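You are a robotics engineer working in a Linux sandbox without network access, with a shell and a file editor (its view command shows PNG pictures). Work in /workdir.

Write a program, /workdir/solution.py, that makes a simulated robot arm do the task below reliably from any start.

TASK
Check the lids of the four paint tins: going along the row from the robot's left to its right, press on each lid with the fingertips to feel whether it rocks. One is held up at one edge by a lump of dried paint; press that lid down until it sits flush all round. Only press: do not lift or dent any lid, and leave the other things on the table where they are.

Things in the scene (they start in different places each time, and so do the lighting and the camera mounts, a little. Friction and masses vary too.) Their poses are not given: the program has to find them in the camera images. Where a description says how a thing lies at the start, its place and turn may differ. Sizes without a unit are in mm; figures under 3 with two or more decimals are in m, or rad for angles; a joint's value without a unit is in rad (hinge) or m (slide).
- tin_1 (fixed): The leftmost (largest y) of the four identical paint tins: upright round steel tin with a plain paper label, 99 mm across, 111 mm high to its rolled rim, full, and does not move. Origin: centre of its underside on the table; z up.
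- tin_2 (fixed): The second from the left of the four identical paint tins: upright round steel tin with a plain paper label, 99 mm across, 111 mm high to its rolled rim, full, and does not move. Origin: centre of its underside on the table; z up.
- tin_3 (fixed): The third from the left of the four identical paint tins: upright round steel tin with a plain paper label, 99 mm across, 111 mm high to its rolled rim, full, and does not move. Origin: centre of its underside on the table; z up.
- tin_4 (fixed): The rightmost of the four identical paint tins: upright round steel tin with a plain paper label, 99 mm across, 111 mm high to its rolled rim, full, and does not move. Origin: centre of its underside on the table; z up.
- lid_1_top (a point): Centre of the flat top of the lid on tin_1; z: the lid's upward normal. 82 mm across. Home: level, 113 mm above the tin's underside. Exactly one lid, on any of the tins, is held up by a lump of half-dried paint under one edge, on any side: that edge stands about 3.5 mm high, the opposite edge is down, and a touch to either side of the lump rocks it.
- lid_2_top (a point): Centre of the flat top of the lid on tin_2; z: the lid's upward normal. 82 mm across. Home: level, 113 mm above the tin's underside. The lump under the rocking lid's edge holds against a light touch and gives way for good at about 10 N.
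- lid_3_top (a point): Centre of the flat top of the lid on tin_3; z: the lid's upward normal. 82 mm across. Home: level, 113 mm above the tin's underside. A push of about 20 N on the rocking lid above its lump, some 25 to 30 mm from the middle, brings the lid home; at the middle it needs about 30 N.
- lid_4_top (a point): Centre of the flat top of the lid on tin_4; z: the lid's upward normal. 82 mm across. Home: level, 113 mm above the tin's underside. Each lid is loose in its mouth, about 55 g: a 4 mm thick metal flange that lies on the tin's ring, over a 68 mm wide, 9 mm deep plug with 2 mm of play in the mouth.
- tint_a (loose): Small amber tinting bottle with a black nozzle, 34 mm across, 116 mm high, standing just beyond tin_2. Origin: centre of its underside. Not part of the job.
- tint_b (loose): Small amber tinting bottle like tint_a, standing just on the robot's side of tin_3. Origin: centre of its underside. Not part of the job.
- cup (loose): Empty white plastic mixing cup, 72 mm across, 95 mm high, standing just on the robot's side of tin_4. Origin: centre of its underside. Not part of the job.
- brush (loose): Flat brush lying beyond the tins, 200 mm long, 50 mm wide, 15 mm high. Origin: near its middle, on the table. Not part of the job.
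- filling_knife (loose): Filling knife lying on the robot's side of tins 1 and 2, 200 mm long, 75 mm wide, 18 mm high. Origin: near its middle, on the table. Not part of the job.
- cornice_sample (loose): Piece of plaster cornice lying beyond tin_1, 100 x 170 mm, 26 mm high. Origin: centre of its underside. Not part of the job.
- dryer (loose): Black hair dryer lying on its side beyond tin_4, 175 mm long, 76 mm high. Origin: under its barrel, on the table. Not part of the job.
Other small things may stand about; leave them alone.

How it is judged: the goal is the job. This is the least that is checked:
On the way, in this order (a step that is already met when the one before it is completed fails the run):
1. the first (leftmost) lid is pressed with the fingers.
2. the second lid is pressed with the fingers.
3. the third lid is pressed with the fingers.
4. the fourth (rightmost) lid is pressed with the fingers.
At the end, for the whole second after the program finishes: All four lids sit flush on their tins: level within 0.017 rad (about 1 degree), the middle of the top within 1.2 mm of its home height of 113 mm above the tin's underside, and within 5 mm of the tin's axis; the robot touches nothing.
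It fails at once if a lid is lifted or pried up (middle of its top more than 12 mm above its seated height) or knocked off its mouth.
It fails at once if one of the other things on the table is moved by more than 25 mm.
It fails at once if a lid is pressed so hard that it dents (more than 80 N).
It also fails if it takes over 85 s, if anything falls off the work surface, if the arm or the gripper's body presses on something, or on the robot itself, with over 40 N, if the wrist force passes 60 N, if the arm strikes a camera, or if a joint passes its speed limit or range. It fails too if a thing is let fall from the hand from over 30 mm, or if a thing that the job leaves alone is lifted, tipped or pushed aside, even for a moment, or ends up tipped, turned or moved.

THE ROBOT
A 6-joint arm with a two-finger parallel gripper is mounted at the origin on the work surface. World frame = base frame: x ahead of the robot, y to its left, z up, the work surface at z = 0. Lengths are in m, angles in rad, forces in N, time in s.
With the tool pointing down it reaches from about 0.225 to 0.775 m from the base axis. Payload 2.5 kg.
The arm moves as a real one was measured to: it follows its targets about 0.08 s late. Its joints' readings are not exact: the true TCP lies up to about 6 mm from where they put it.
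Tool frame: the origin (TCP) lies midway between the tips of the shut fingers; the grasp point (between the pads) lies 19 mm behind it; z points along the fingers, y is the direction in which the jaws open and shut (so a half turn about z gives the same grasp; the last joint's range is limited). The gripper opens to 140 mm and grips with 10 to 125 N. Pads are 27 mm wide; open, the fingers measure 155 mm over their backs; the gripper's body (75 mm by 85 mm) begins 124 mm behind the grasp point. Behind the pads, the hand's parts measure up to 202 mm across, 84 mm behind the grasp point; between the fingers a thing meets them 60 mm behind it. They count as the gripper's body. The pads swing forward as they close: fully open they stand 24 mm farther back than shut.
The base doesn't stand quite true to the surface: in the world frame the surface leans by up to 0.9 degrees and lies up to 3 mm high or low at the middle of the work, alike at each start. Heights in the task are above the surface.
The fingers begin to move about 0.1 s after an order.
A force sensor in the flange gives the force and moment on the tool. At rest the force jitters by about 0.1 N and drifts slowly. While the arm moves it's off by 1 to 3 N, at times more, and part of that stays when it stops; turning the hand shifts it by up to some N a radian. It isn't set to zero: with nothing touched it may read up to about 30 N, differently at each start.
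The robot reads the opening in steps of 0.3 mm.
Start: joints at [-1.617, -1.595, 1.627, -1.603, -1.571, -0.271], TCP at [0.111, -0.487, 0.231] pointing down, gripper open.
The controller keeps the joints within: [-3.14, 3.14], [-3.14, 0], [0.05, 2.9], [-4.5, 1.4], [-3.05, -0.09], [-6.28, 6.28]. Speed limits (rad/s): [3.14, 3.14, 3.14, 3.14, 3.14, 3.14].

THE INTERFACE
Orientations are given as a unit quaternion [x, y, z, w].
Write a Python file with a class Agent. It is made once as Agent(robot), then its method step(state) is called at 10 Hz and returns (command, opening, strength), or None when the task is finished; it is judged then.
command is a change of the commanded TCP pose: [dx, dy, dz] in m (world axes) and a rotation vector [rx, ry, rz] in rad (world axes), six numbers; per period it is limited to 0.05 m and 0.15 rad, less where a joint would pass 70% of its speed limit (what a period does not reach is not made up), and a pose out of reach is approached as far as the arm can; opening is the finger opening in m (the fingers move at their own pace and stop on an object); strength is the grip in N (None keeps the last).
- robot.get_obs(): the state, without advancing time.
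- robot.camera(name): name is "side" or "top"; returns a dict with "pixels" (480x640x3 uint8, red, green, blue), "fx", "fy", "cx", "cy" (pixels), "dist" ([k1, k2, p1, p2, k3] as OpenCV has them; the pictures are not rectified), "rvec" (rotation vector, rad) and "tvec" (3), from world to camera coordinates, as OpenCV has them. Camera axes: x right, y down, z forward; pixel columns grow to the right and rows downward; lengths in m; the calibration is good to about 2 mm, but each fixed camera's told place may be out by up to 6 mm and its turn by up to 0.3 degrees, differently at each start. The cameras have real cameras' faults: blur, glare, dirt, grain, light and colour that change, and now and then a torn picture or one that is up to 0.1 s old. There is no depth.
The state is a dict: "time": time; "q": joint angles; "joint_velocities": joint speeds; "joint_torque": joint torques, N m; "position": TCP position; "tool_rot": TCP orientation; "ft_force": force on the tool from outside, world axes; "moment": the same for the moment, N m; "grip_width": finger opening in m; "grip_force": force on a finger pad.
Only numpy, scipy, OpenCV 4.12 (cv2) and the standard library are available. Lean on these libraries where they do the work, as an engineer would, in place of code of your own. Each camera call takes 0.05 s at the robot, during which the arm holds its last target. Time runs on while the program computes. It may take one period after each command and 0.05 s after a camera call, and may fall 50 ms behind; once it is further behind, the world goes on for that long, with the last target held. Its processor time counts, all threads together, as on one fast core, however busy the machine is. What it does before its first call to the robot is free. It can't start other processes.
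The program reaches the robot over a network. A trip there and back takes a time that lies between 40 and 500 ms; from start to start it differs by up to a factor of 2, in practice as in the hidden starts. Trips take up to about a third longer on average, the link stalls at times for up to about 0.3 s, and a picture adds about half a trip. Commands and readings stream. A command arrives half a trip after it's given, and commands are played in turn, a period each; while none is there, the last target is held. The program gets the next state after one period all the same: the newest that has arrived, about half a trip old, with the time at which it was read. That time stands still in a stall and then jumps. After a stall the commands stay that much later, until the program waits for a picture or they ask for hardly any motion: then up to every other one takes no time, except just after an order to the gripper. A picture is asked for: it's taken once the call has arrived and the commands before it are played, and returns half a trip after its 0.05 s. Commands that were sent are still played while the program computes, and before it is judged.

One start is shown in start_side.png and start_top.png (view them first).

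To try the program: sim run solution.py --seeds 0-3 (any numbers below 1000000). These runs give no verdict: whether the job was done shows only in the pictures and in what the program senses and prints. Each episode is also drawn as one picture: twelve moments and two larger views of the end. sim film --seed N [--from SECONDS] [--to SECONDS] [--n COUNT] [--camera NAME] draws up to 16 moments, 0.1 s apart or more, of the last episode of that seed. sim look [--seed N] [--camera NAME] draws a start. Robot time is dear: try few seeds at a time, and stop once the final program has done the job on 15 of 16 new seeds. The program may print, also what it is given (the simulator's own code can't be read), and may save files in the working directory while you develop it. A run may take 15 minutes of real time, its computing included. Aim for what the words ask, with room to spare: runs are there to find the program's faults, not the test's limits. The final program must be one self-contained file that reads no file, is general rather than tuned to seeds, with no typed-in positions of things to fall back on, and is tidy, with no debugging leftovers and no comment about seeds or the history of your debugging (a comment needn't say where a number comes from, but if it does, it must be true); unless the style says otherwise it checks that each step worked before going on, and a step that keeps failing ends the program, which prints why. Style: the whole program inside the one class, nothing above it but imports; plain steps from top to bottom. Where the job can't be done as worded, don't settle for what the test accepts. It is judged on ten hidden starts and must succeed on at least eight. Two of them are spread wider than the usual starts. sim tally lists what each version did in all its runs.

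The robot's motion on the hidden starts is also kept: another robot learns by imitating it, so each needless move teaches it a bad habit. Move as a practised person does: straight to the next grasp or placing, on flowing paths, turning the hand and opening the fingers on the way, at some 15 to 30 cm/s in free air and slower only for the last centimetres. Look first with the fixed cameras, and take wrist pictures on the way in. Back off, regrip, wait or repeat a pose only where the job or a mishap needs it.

View /workdir/start_side.png

View /workdir/start_top.png

```bash
cd /workdir; ls -la; sim --help; sim run --help; sim look --help; sim film --help; nproc; python3 -V
```

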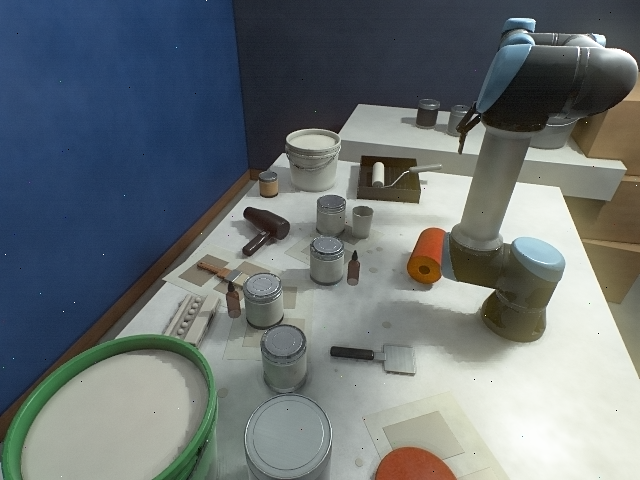

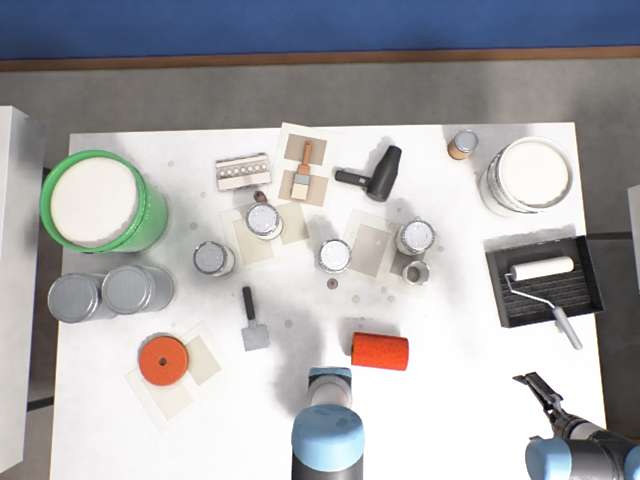

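```text
total 712
drwxr-xr-x  3 agent agent   4096 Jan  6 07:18 .
drwxr-xr-x 23 root  root    4096 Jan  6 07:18 ..
drwxr-xr-x  2 agent agent   4096 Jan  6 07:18 pics
-rw-r--r--  1 agent agent 404767 Jan  1  1970 start_side.png
-rw-r--r--  1 agent agent 309436 Jan  1  1970 start_top.png
usage: sim [-h] {run,look,film,tally} ...

positional arguments:
  {run,look,film,tally}

options:
  -h, --help            show this help message and exit
usage: sim run [-h] [--seeds SEEDS] [--film] program

positional arguments:
  program

options:
  -h, --help     show this help message and exit
  --seeds SEEDS
  --film
usage: sim look [-h] [--seed SEED] [--camera CAMERA]

options:
  -h, --help       show this help message and exit
  --seed SEED
  --camera CAMERA
usage: sim film [-h] [--seed SEED] [--from START] [--to STOP] [--n N]
                [--camera CAMERA]

options:
  -h, --help       show this help message and exit
  --seed SEED
  --from START
  --to STOP
  --n N
  --camera CAMERA
4
Python 3.13.15
```

```bash
cd /workdir; mkdir -p data; cat > grab.py <<'E'
import numpy as np, pickle, os, time
class Agent:
    def __init__(s, robot):
        s.r=robot
    def step(s, st):
        out={'st':st}
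        for k in range(2):
            for n in ('top','side'):
                out[n+str(k)]=s.r.camera(n); print(n, s.r.get_obs()['time'])
        n=len(os.listdir('data'))
        pickle.dump(out,open('data/g%03d_%d.pkl'%(n,os.getpid()),'wb'))
        print(st); print({k:v for k,v in out['top0'].items() if k!='pixels'}); print({k:v for k,v in out['side0'].items() if k!='pixels'})
        return None
E
time sim run grab.py --seeds 0-7; ls data pics
```

```text
seed 0: ran (2.29 s)
  peaks (forces smoothed over 0.04 s; joint_speed as a share of its limit): {'wrist_N': 0.03, 'joint_speed': 0.0}
  printed:
    top 0.1833
    side 0.425
    top 0.675
    side 0.925
    {'time': 0.0, 'q': array([-1.617312, -1.594512,  1.627236, -1.603488, -1.5708  , -0.271344]), 'joint_velocities': array([ 6.69563436e-04, -3.29760546e-05, -3.27857061e-04, -1.07026516e-03,
            3.94372218e-05, -6.86049088e-05]), 'joint_torque': array([-6.24977886e-02, -2.27022141e+01, -2.36600580e+01, -2.65505804e+00,
           -3.06472350e-02,  1.85014093e-02]), 'position': array([ 0.11145524, -0.48741056,  0.23118574]), 'tool_rot': array([ 7.81965157e-01, -6.23322143e-01, -1.09642338e-05, -1.20172420e-05]), 'ft_force': array([  8.97040722,  16.8856811 , -28.26084102]), 'moment': array([ 0.58524053, -0.03710247,  0.16411233]), 'grip_force': 0.0, 'grip_width': 0.140112}
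    {'fx': 390.7, 'fy': 390.15, 'cx': 324.14, 'cy': 242.49, 'dist': array([-0.05513,  0.06234, -0.00062,  0.00087, -0.02063]), 'rvec': array([ 2.1432505 , -2.15791391,  0.16350176]), 'tvec': array([-0.01215178,  0.56516726,  1.15338622])}
    {'fx': 404.4, 'fy': 404.4, 'cx': 310.3, 'cy': 243.7, 'dist': array([0.0579, 0.    , 0.    , 0.    , 0.    ]), 'rvec': array([ 0.42762547, -2.66273862,  1.33718941]), 'tvec': array([0.52597295, 0.18676664, 1.05356529])}
seed 1: ran (2.73 s)
  peaks (forces smoothed over 0.04 s; joint_speed as a share of its limit): {'wrist_N': 0.03, 'joint_speed': 0.0}
  printed:
    top 0.2583
    side 0.6083
    top 0.975
    side 1.3333
    {'time': 0.0, 'q': array([-1.6173  , -1.594488,  1.6272  , -1.603512, -1.5708  , -0.271284]), 'joint_velocities': array([ 7.92647599e-05,  3.83143343e-04, -2.01956530e-04, -7.50522890e-04,
            1.68205418e-03,  6.76216460e-04]), 'joint_torque': array([-5.24570588e-02, -2.27629304e+01, -2.36371416e+01, -2.64818186e+00,
            2.05180892e-02,  4.30984511e-02]), 'position': array([ 0.11146003, -0.48743192,  0.23119428]), 'tool_rot': array([ 7.81950197e-01, -6.23340910e-01, -4.10968216e-07,  2.56462921e-06]), 'ft_force': array([  2.4163579 , -16.35103752,  -7.2942777 ]), 'moment': array([ 0.03895165, -0.01970957,  0.06461571]), 'grip_force': 0.0, 'grip_width': 0.140112}
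    {'fx': 390.7, 'fy': 390.15, 'cx': 324.14, 'cy': 242.49, 'dist': array([-0.05513,  0.06234, -0.00062,  0.00087, -0.02063]), 'rvec': array([ 2.12222746, -2.16474256,  0.16772172]), 'tvec': array([0.0100223 , 0.56107088, 1.17164644])}
    {'fx': 404.4, 'fy': 404.4, 'cx': 310.3, 'cy': 243.7, 'dist': array([0.0579, 0.    , 0.    , 0.    , 0.    ]), 'rvec': array([ 0.36540652, -2.66468955,  1.31671892]), 'tvec': array([0.53382223, 0.15806757, 1.07643692])}
seed 2: ran (2.6 s)
  peaks (forces smoothed over 0.04 s; joint_speed as a share of its limit): {'wrist_N': 0.03, 'joint_speed': 0.0}
  printed:
    top 0.2333
    side 0.5583
    top 0.875
    side 1.2083
    {'time': 0.0, 'q': array([-1.617264, -1.594488,  1.627212, -1.6035  , -1.570812, -0.271272]), 'joint_velocities': array([-2.71847177e-05, -1.49814250e-04,  1.06981108e-03, -4.07007766e-04,
            1.26843586e-03, -6.96276366e-04]), 'joint_torque': array([ -0.06233145, -22.80374449, -23.66186748,  -2.65598108,
            -0.02644588,  -0.03337219]), 'position': array([ 0.11147385, -0.48741932,  0.23118718]), 'tool_rot': array([ 7.81957677e-01, -6.23331526e-01, -1.23073465e-05, -3.63816033e-06]), 'ft_force': array([ -0.67387193,  -6.02240259, -24.32013311]), 'moment': array([ 0.09132866, -0.37464491,  0.0909525 ]), 'grip_force': 0.0, 'grip_width': 0.140112}
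    {'fx': 390.7, 'fy': 390.15, 'cx': 324.14, 'cy': 242.49, 'dist': array([-0.05513,  0.06234, -0.00062,  0.00087, -0.02063]), 'rvec': array([ 2.17694843, -2.14094119,  0.19415195]), 'tvec': array([-0.02452492,  0.56756122,  1.1778394 ])}
    {'fx': 404.4, 'fy': 404.4, 'cx': 310.3, 'cy': 243.7, 'dist': array([0.0579, 0.    , 0.    , 0.    , 0.    ]), 'rvec': array([ 0.42131862, -2.66097668,  1.31655956]), 'tvec': array([0.53974624, 0.18871005, 1.08692344])}
seed 3: ran (2.28 s)
  peaks (forces smoothed over 0.04 s; joint_speed as a share of its limit): {'wrist_N': 0.03, 'joint_speed': 0.0}
  printed:
    top 0.175
    side 0.425
    top 0.675
    side 0.9167
    {'time': 0.0, 'q': array([-1.617288, -1.594488,  1.6272  , -1.6035  , -1.570764, -0.271296]), 'joint_velocities': array([-0.00016776,  0.00065917,  0.0006204 , -0.00023709,  0.00058257,
           -0.00049582]), 'joint_torque': array([-1.01084584e-01, -2.28723163e+01, -2.36722987e+01, -2.60403493e+00,
           -4.59651538e-03, -6.65932996e-03]), 'position': array([ 0.11147844, -0.48742704,  0.23119308]), 'tool_rot': array([ 7.81957677e-01, -6.23331526e-01,  1.06526088e-05, -1.28495611e-05]), 'ft_force': array([8.04718386, 0.15110698, 1.10985097]), 'moment': array([-0.01091038, -0.1029306 ,  0.06822338]), 'grip_force': 0.0, 'grip_width': 0.140112}
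    {'fx': 390.7, 'fy': 390.15, 'cx': 324.14, 'cy': 242.49, 'dist': array([-0.05513,  0.06234, -0.00062,  0.00087, -0.02063]), 'rvec': array([ 2.18425283, -2.13407228,  0.12396254]), 'tvec': array([-0.00215542,  0.54491556,  1.19402368])}
    {'fx': 404.4, 'fy': 404.4, 'cx': 310.3, 'cy': 243.7, 'dist': array([0.0579, 0.    , 0.    , 0.    , 0.    ]), 'rvec': array([ 0.40670188, -2.64063984,  1.37302645]), 'tvec': array([0.51238697, 0.19532373, 1.07331285])}
seed 4: ran (2.6 s)
  peaks (forces smoothed over 0.04 s; joint_speed as a share of its limit): {'wrist_N': 0.03, 'joint_speed': 0.0}
  printed:
    top 0.2333
    side 0.5583
    top 0.8833
    side 1.2083
    {'time': 0.0, 'q': array([-1.617288, -1.594488,  1.627212, -1.603476, -1.570788, -0.271296]), 'joint_velocities': array([ 0.00014941,  0.0004348 ,  0.00028418, -0.00109603,  0.00035721,
            0.00013445]), 'joint_torque': array([ -0.07040633, -22.83966976, -23.67250607,  -2.63761952,
            -0.06785423,  -0.0253568 ]), 'position': array([ 0.11147078, -0.48741414,  0.23118478]), 'tool_rot': array([ 7.81957677e-01, -6.23331526e-01, -9.62207360e-06, -2.03952388e-05]), 'ft_force': array([-20.23569016,  -1.85936633,  -6.02506062]), 'moment': array([-0.10464273,  0.56032965,  0.18640808]), 'grip_force': 0.0, 'grip_width': 0.140112}
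    {'fx': 390.7, 'fy': 390.15, 'cx': 324.14, 'cy': 242.49, 'dist': array([-0.05513,  0.06234, -0.00062,  0.00087, -0.02063]), 'rvec': array([ 2.14870833, -2.12439979,  0.15613106]), 'tvec': array([-0.00246266,  0.56535958,  1.1736628 ])}
    {'fx': 404.4, 'fy': 404.4, 'cx': 310.3, 'cy': 243.7, 'dist': array([0.0579, 0.    , 0.    , 0.    , 0.    ]), 'rvec': array([ 0.36093366, -2.69889251,  1.31481215]), 'tvec': array([0.51088852, 0.17643544, 1.07817659])}
seed 5: ran (2.6 s)
  peaks (forces smoothed over 0.04 s; joint_speed as a share of its limit): {'wrist_N': 0.03, 'joint_speed': 0.0}
  printed:
    top 0.2333
    side 0.5583
    top 0.8833
    side 1.2083
    {'time': 0.0, 'q': array([-1.617288, -1.594512,  1.6272  , -1.603524, -1.570788, -0.271332]), 'joint_velocities': array([ 4.74657154e-04,  1.13355889e-03,  1.10817554e-04, -1.47688169e-03,
            1.01428737e-03, -8.20263519e-05]), 'joint_torque': array([-6.58264094e-02, -2.29245314e+01, -2.37188827e+01, -2.61627858e+00,
           -8.02814128e-02,  2.15370361e-02]), 'position': array([ 0.11146989, -0.48743326,  0.23120704]), 'tool_rot': array([ 7.81968897e-01, -6.23317451e-01,  1.50029768e-05,  1.36284763e-05]), 'ft_force': array([  3.71613445, -19.80713794,  -3.92636549]), 'moment': array([-1.33609158, -0.12080391, -0.66039216]), 'grip_force': 0.0, 'grip_width': 0.140112}
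    {'fx': 390.7, 'fy': 390.15, 'cx': 324.14, 'cy': 242.49, 'dist': array([-0.05513,  0.06234, -0.00062,  0.00087, -0.02063]), 'rvec': array([ 2.14411638, -2.17590417,  0.1763073 ]), 'tvec': array([-0.00485031,  0.55407453,  1.16894136])}
    {'fx': 404.4, 'fy': 404.4, 'cx': 310.3, 'cy': 243.7, 'dist': array([0.0579, 0.    , 0.    , 0.    , 0.    ]), 'rvec': array([ 0.36917078, -2.64489257,  1.33269619]), 'tvec': array([0.52661039, 0.17938215, 1.07359061])}
seed 6: ran (2.38 s)
  peaks (forces smoothed over 0.04 s; joint_speed as a share of its limit): {'wrist_N': 0.03, 'joint_speed': 0.0}
  printed:
    top 0.2
    side 0.4667
    top 0.7417
    side 1.0
    {'time': 0.0, 'q': array([-1.617324, -1.594512,  1.6272  , -1.603512, -1.570824, -0.271272]), 'joint_velocities': array([-0.00021876,  0.00096863,  0.00058987, -0.00116343,  0.00047773,
            0.00019813]), 'joint_torque': array([-8.48042030e-02, -2.28445567e+01, -2.36649310e+01, -2.59422883e+00,
            1.78667299e-02,  2.06849742e-02]), 'position': array([ 0.11144016, -0.48743258,  0.23120584]), 'tool_rot': array([ 7.81938976e-01, -6.23354985e-01, -3.09626967e-06,  1.93213937e-05]), 'ft_force': array([-8.66753795, 22.5834328 ,  2.48456034]), 'moment': array([ 0.70091144,  0.32916971, -0.58163977]), 'grip_force': 0.0, 'grip_width': 0.140112}
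    {'fx': 390.7, 'fy': 390.15, 'cx': 324.14, 'cy': 242.49, 'dist': array([-0.05513,  0.06234, -0.00062,  0.00087, -0.02063]), 'rvec': array([ 2.17354278, -2.14504098,  0.14647907]), 'tvec': array([-0.02551054,  0.56722601,  1.17449814])}
    {'fx': 404.4, 'fy': 404.4, 'cx': 310.3, 'cy': 243.7, 'dist': array([0.0579, 0.    , 0.    , 0.    , 0.    ]), 'rvec': array([ 0.40604503, -2.66588525,  1.35816507]), 'tvec': array([0.51046144, 0.20457348, 1.06815696])}
seed 7: ran (2.39 s)
  peaks (forces smoothed over 0.04 s; joint_speed as a share of its limit): {'wrist_N': 0.03, 'joint_speed': 0.0}
  printed:
    top 0.2
    side 0.475
    top 0.7417
    side 1.0167
    {'time': 0.0, 'q': array([-1.617312, -1.594488,  1.6272  , -1.603536, -1.570788, -0.27132 ]), 'joint_velocities': array([-9.76910239e-05,  2.64912383e-04,  5.72083327e-04, -6.38120496e-04,
            1.45901505e-03, -5.62030505e-04]), 'joint_torque': array([ -0.07160861, -22.79235326, -23.70246013,  -2.55007185,
            -0.06192422,  -0.06441087]), 'position': array([ 0.11145792, -0.4874417 ,  0.23119668]), 'tool_rot': array([ 7.81957677e-01, -6.23331526e-01,  1.14851123e-05,  8.76798977e-06]), 'ft_force': array([  4.76848137, -15.83952999,   1.71165488]), 'moment': array([-0.37443321, -0.1296361 , -0.13343023]), 'grip_force': 0.0, 'grip_width': 0.140112}
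    {'fx': 390.7, 'fy': 390.15, 'cx': 324.14, 'cy': 242.49, 'dist': array([-0.05513,  0.06234, -0.00062,  0.00087, -0.02063]), 'rvec': array([ 2.16691891, -2.10452626,  0.15775666]), 'tvec': array([-0.00758011,  0.55977553,  1.15434937])}
    {'fx': 404.4, 'fy': 404.4, 'cx': 310.3, 'cy': 243.7, 'dist': array([0.0579, 0.    , 0.    , 0.    , 0.    ]), 'rvec': array([ 0.37561189, -2.67284875,  1.28341379]), 'tvec': array([0.52225655, 0.14817418, 1.06839205])}
8 run
data:
g000_884.pkl
g001_878.pkl
g002_883.pkl
g003_881.pkl
g004_1724.pkl
g005_1718.pkl
g006_1727.pkl
g007_1721.pkl

pics:

real	0m16.189s
user	0m0.024s
sys	0m0.004s
```

```bash
cd /workdir; cat > v1.py <<'E'
import pickle,glob,cv2,numpy as np
fs=sorted(glob.glob('data/g*.pkl'))
T=[];S=[]
for f in fs:
    d=pickle.load(open(f,'rb'))
    for n in('top0','side0'):
        c=d[n];R=cv2.Rodrigues(c['rvec'])[0];print(n,(-R.T@c['tvec']).round(3),end=' ')
    print()
    T.append(cv2.resize(d['top0']['pixels'][130:340,150:490,::-1],None,fx=2.4,fy=2.4,interpolation=cv2.INTER_CUBIC))
    S.append(cv2.resize(d['side0']['pixels'][170:420,190:410,::-1],None,fx=2.2,fy=2.2,interpolation=cv2.INTER_CUBIC))
cv2.imwrite('t.png',np.vstack([np.hstack(T[i:i+2]) for i in range(0,8,2)]))
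cv2.imwrite('s.png',np.vstack([np.hstack(S[i:i+4]) for i in range(0,8,4)]))
E
python3 v1.py
```

View /workdir/t.png

View /workdir/s.png

```text
top0 [0.401 0.005 1.25 ] side0 [0.261 0.885 0.775] 
top0 [ 0.394 -0.006  1.222] side0 [0.282 0.861 0.775] 
top0 [0.388 0.022 1.249] side0 [0.277 0.88  0.811] 
top0 [0.376 0.005 1.243] side0 [0.281 0.876 0.789] 
top0 [ 0.414 -0.009  1.237] side0 [0.282 0.862 0.788] 
top0 [ 0.377 -0.008  1.247] side0 [0.297 0.849 0.804] 
top0 [ 0.373 -0.005  1.227] side0 [0.263 0.857 0.795] 
top0 [0.386 0.017 1.234] side0 [0.264 0.872 0.795]
```

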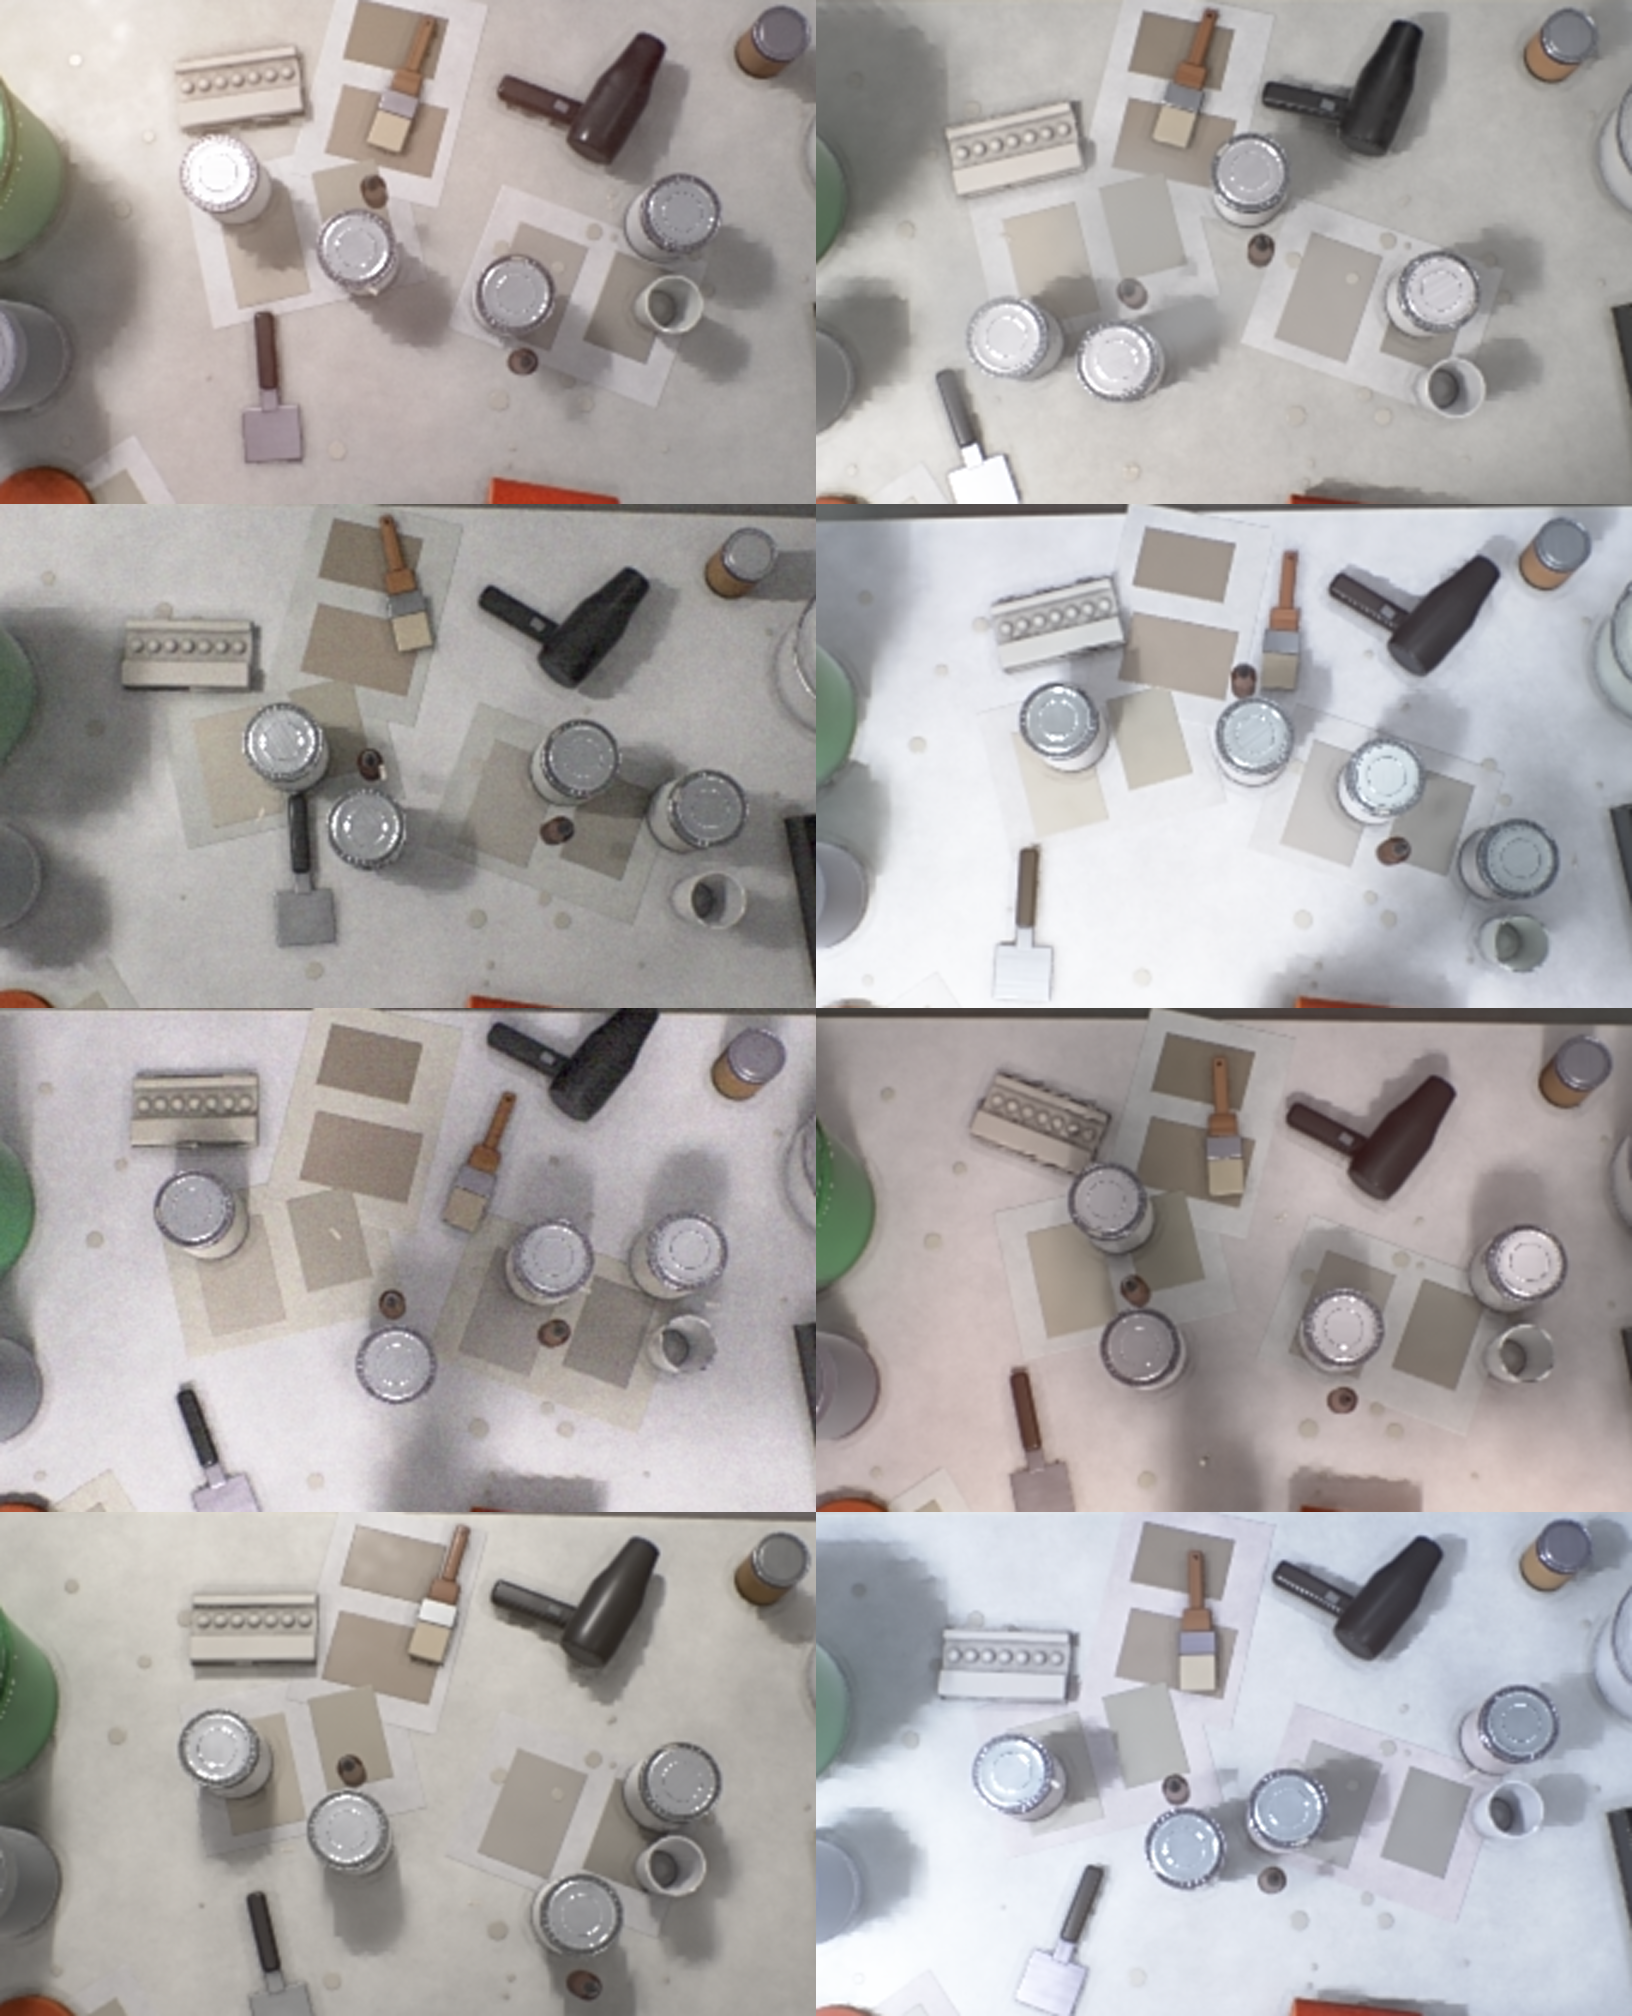

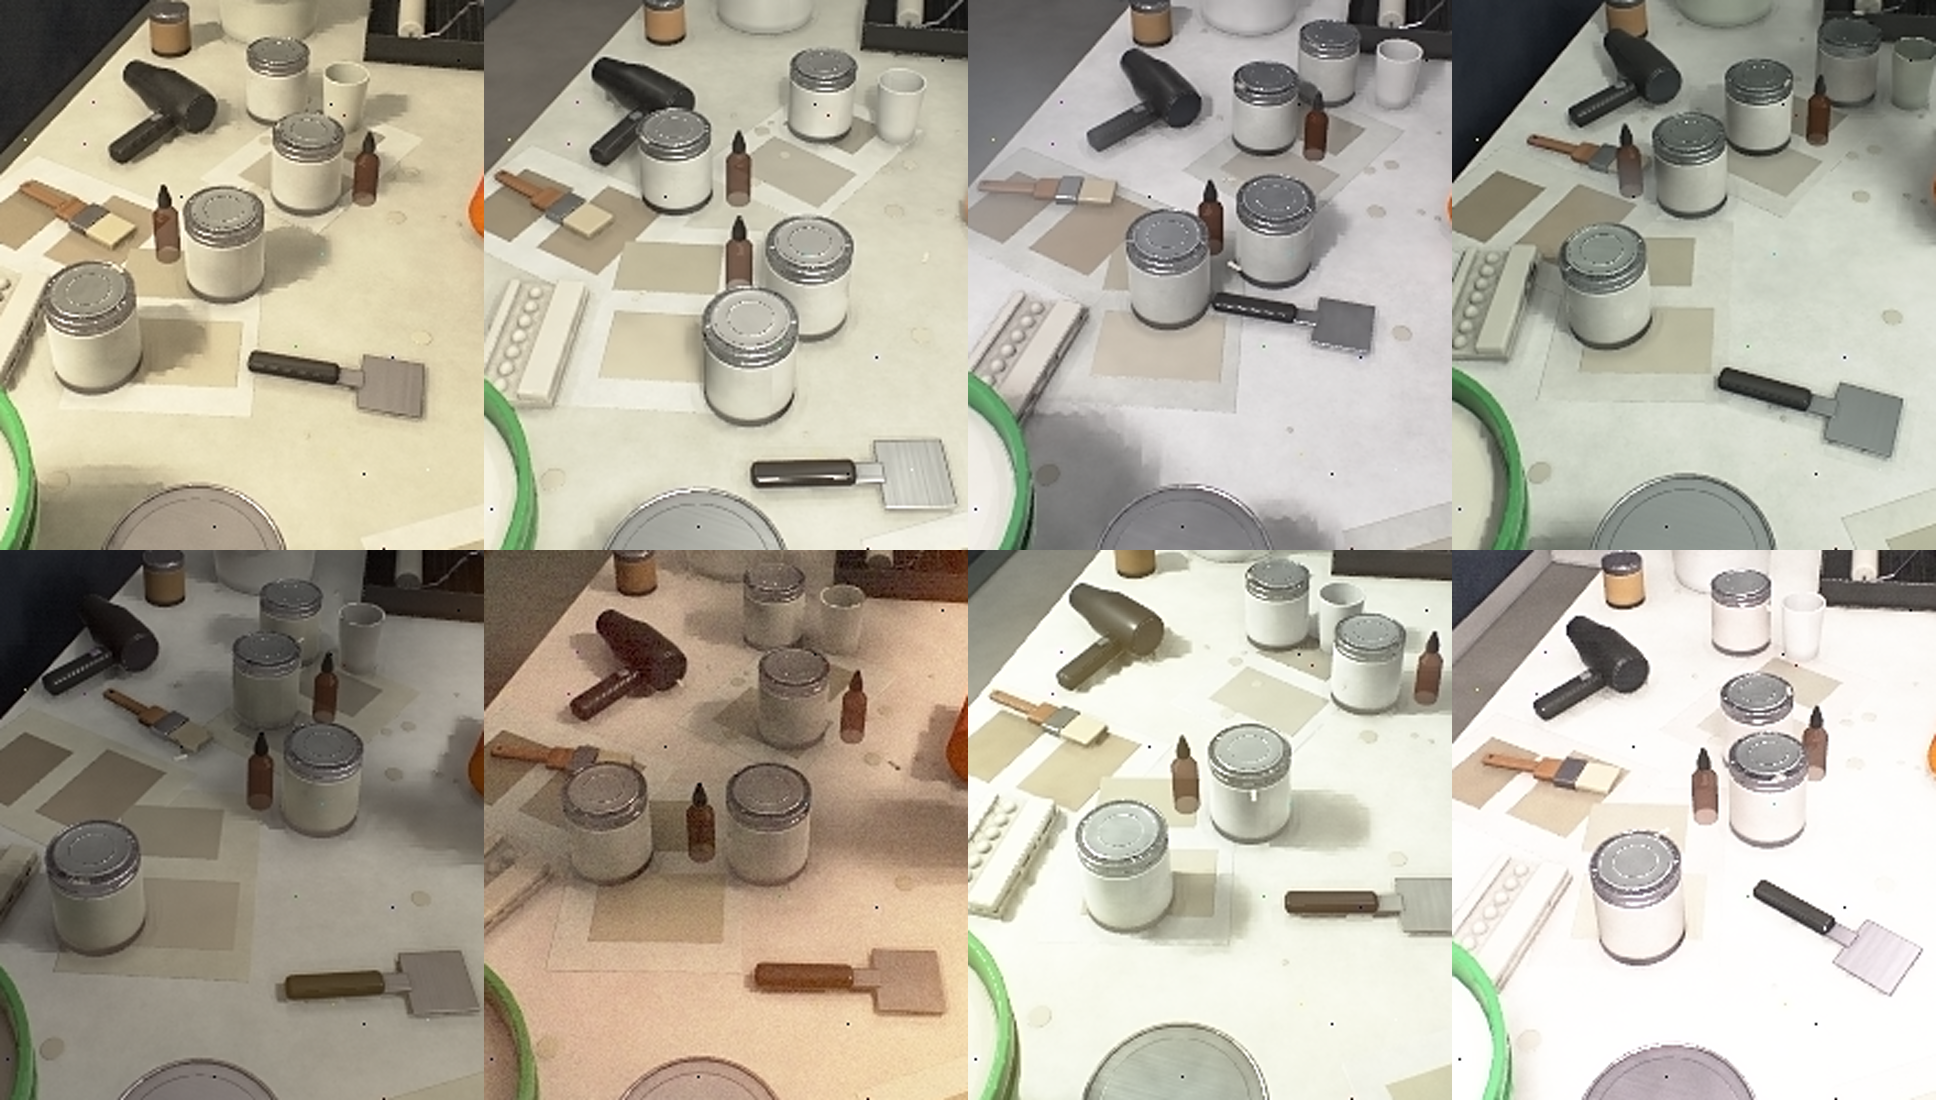

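```bash
cd /workdir; cat > v2.py <<'E'
import pickle,glob,cv2,numpy as np
fs=sorted(glob.glob('data/g*.pkl'))
def rect(c,z,xs,ys):
    X,Y=np.meshgrid(xs,ys,indexing='ij')
    P=np.stack([X,Y,np.full_like(X,z)],-1).reshape(-1,3)
    K=np.array([[c['fx'],0,c['cx']],[0,c['fy'],c['cy']],[0,0,1]])
    uv=cv2.projectPoints(P,c['rvec'],c['tvec'],K,c['dist'])[0].reshape(*X.shape,2).astype('f4')
    return cv2.remap(c['pixels'],uv,None,cv2.INTER_CUBIC)
rows=[]
for f in fs[:4]:
    d=pickle.load(open(f,'rb'))
    xs=np.arange(.75,.35,-.001);ys=np.arange(.45,-.45,-.001)
    rows.append(np.hstack([rect(d[n],.111,xs,ys)[...,::-1] for n in('top0','side0')]))
cv2.imwrite('t.png',np.vstack(rows))
E
python3 v2.py
```

View /workdir/t.png

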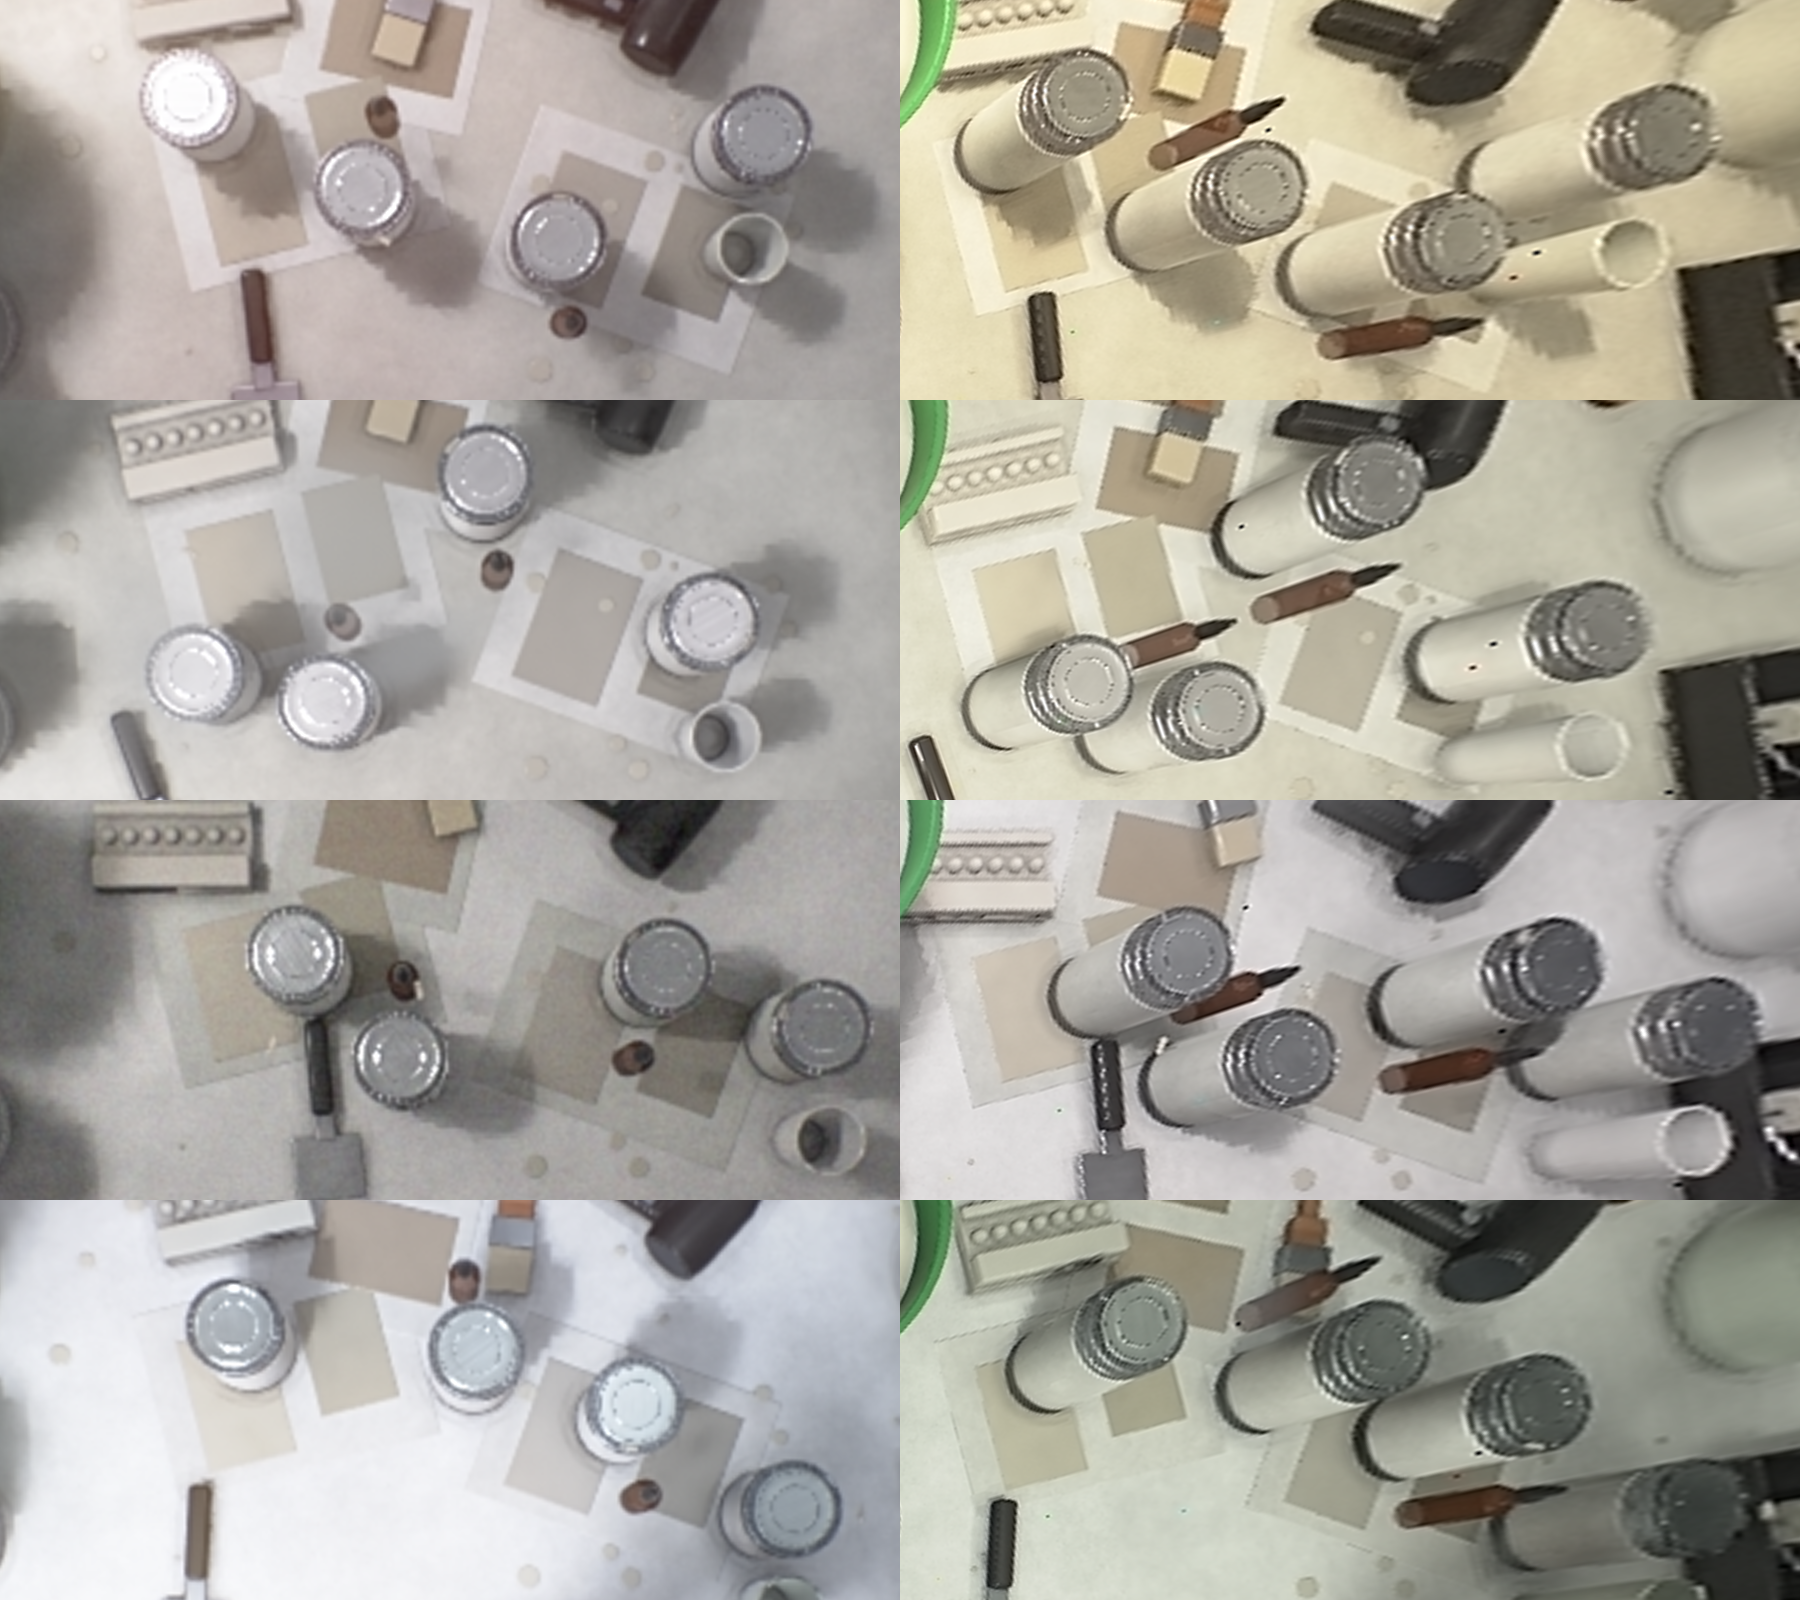

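```bash
cd /workdir; cat > v3.py <<'E'
import pickle,glob,cv2,numpy as np,time
fs=sorted(glob.glob('data/g*.pkl'))
def plan(c,z,x0,y0,nx,ny,px):
    K=np.array([[c['fx'],0,c['cx']],[0,c['fy'],c['cy']],[0,0,1]])
    R=cv2.Rodrigues(np.asarray(c['rvec']))[0]
    H=np.column_stack([R[:,1]*px,R[:,0]*px,R@[x0,y0,z]+c['tvec']])
    mx,my=cv2.initUndistortRectifyMap(K,c['dist'],np.linalg.inv(H),np.eye(3),(ny,nx),cv2.CV_32FC1)
    g=np.log(cv2.cvtColor(c['pixels'],cv2.COLOR_RGB2GRAY).astype('f4')+10)
    return cv2.remap(g,mx,my,cv2.INTER_CUBIC,borderMode=cv2.BORDER_REPLICATE)
def score(g,px,rs=(.034,.044,.054)):
    g=cv2.GaussianBlur(g,(0,0),.002/px)
    m=int(.06/px);p=cv2.copyMakeBorder(g,m,m,m,m,cv2.BORDER_REPLICATE);h,w=g.shape
    s=np.zeros_like(g)
    for a in np.arange(32)*np.pi/16:
        i,r,o=[p[m+round(k*np.cos(a)/px):,m+round(k*np.sin(a)/px):][:h,:w] for k in rs]
        s+=np.clip(np.minimum(i,o)-r,-.05,.1)
    return s/3.2
if __name__=='__main__':
  for f in fs:
    d=pickle.load(open(f,'rb'));t=time.time()
    g=plan(d['top0'],.111,.2,-.55,320,550,.002);s=score(g,.002);s=cv2.GaussianBlur(s,(0,0),1)
    o=[]
    for k in range(6):
        _,v,_,(j,i)=cv2.minMaxLoc(s);o.append('%.2f(%d,%d)'%(v,200+2*i,-550+2*j));cv2.circle(s,(j,i),40,-1,-1)
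    print(*o,'%.3f'%(time.time()-t))
  # mean appearance
  T=[];S=[]
  for f in fs:
    d=pickle.load(open(f,'rb'))
    g=plan(d['top0'],.111,.2,-.55,320,550,.002);s=score(g,.002);s=cv2.GaussianBlur(s,(0,0),1)
    P=[]
    for k in range(4):
        _,v,_,(j,i)=cv2.minMaxLoc(s);cv2.circle(s,(j,i),40,-1,-1);P.append((.2+.002*i,-.55+.002*j))
    P.sort(key=lambda p:-p[1])
    r=[]
    for n in('top0','side0'):
      for x,y in P:
        a=plan(d[n],.111,x-.07,y-.07,211,211,.14/210);a=cv2.normalize(a,None,0,255,cv2.NORM_MINMAX).astype('u1');a=cv2.cvtColor(a,8);cv2.circle(a,(105,105),74,(0,0,255));r.append(a)
    T.append(np.hstack(r))
  cv2.imwrite('t.png',np.vstack(T))
E
python3 v3.py
```

View /workdir/t.png

```text
0.71(614,-312) 0.54(562,88) 0.53(512,-108) 0.31(760,200) 0.23(502,-300) 0.20(646,256) 0.017
0.63(528,-262) 0.50(676,-36) 0.29(476,260) 0.26(302,282) 0.22(446,126) 0.20(412,-272) 0.009
0.68(522,-372) 0.55(582,-214) 0.48(596,156) 0.25(492,52) 0.18(780,-174) 0.17(750,18) 0.008
0.90(440,-342) 0.81(624,214) 0.63(598,-28) 0.62(546,-186) 0.19(230,448) 0.15(780,-460) 0.007
0.79(454,8) 0.75(642,258) 0.60(586,-180) 0.53(598,-346) 0.17(234,-118) 0.12(336,266) 0.007
0.85(470,118) 0.67(652,164) 0.49(580,-356) 0.42(496,-130) 0.15(230,-114) 0.15(700,32) 0.007
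0.75(398,-188) 0.61(586,252) 0.61(490,92) 0.59(558,-306) 0.44(458,-298) 0.19(800,-158) 0.007
0.87(612,-364) 0.63(464,50) 0.55(558,258) 0.45(512,-76) 0.15(234,440) 0.14(690,228) 0.008
```

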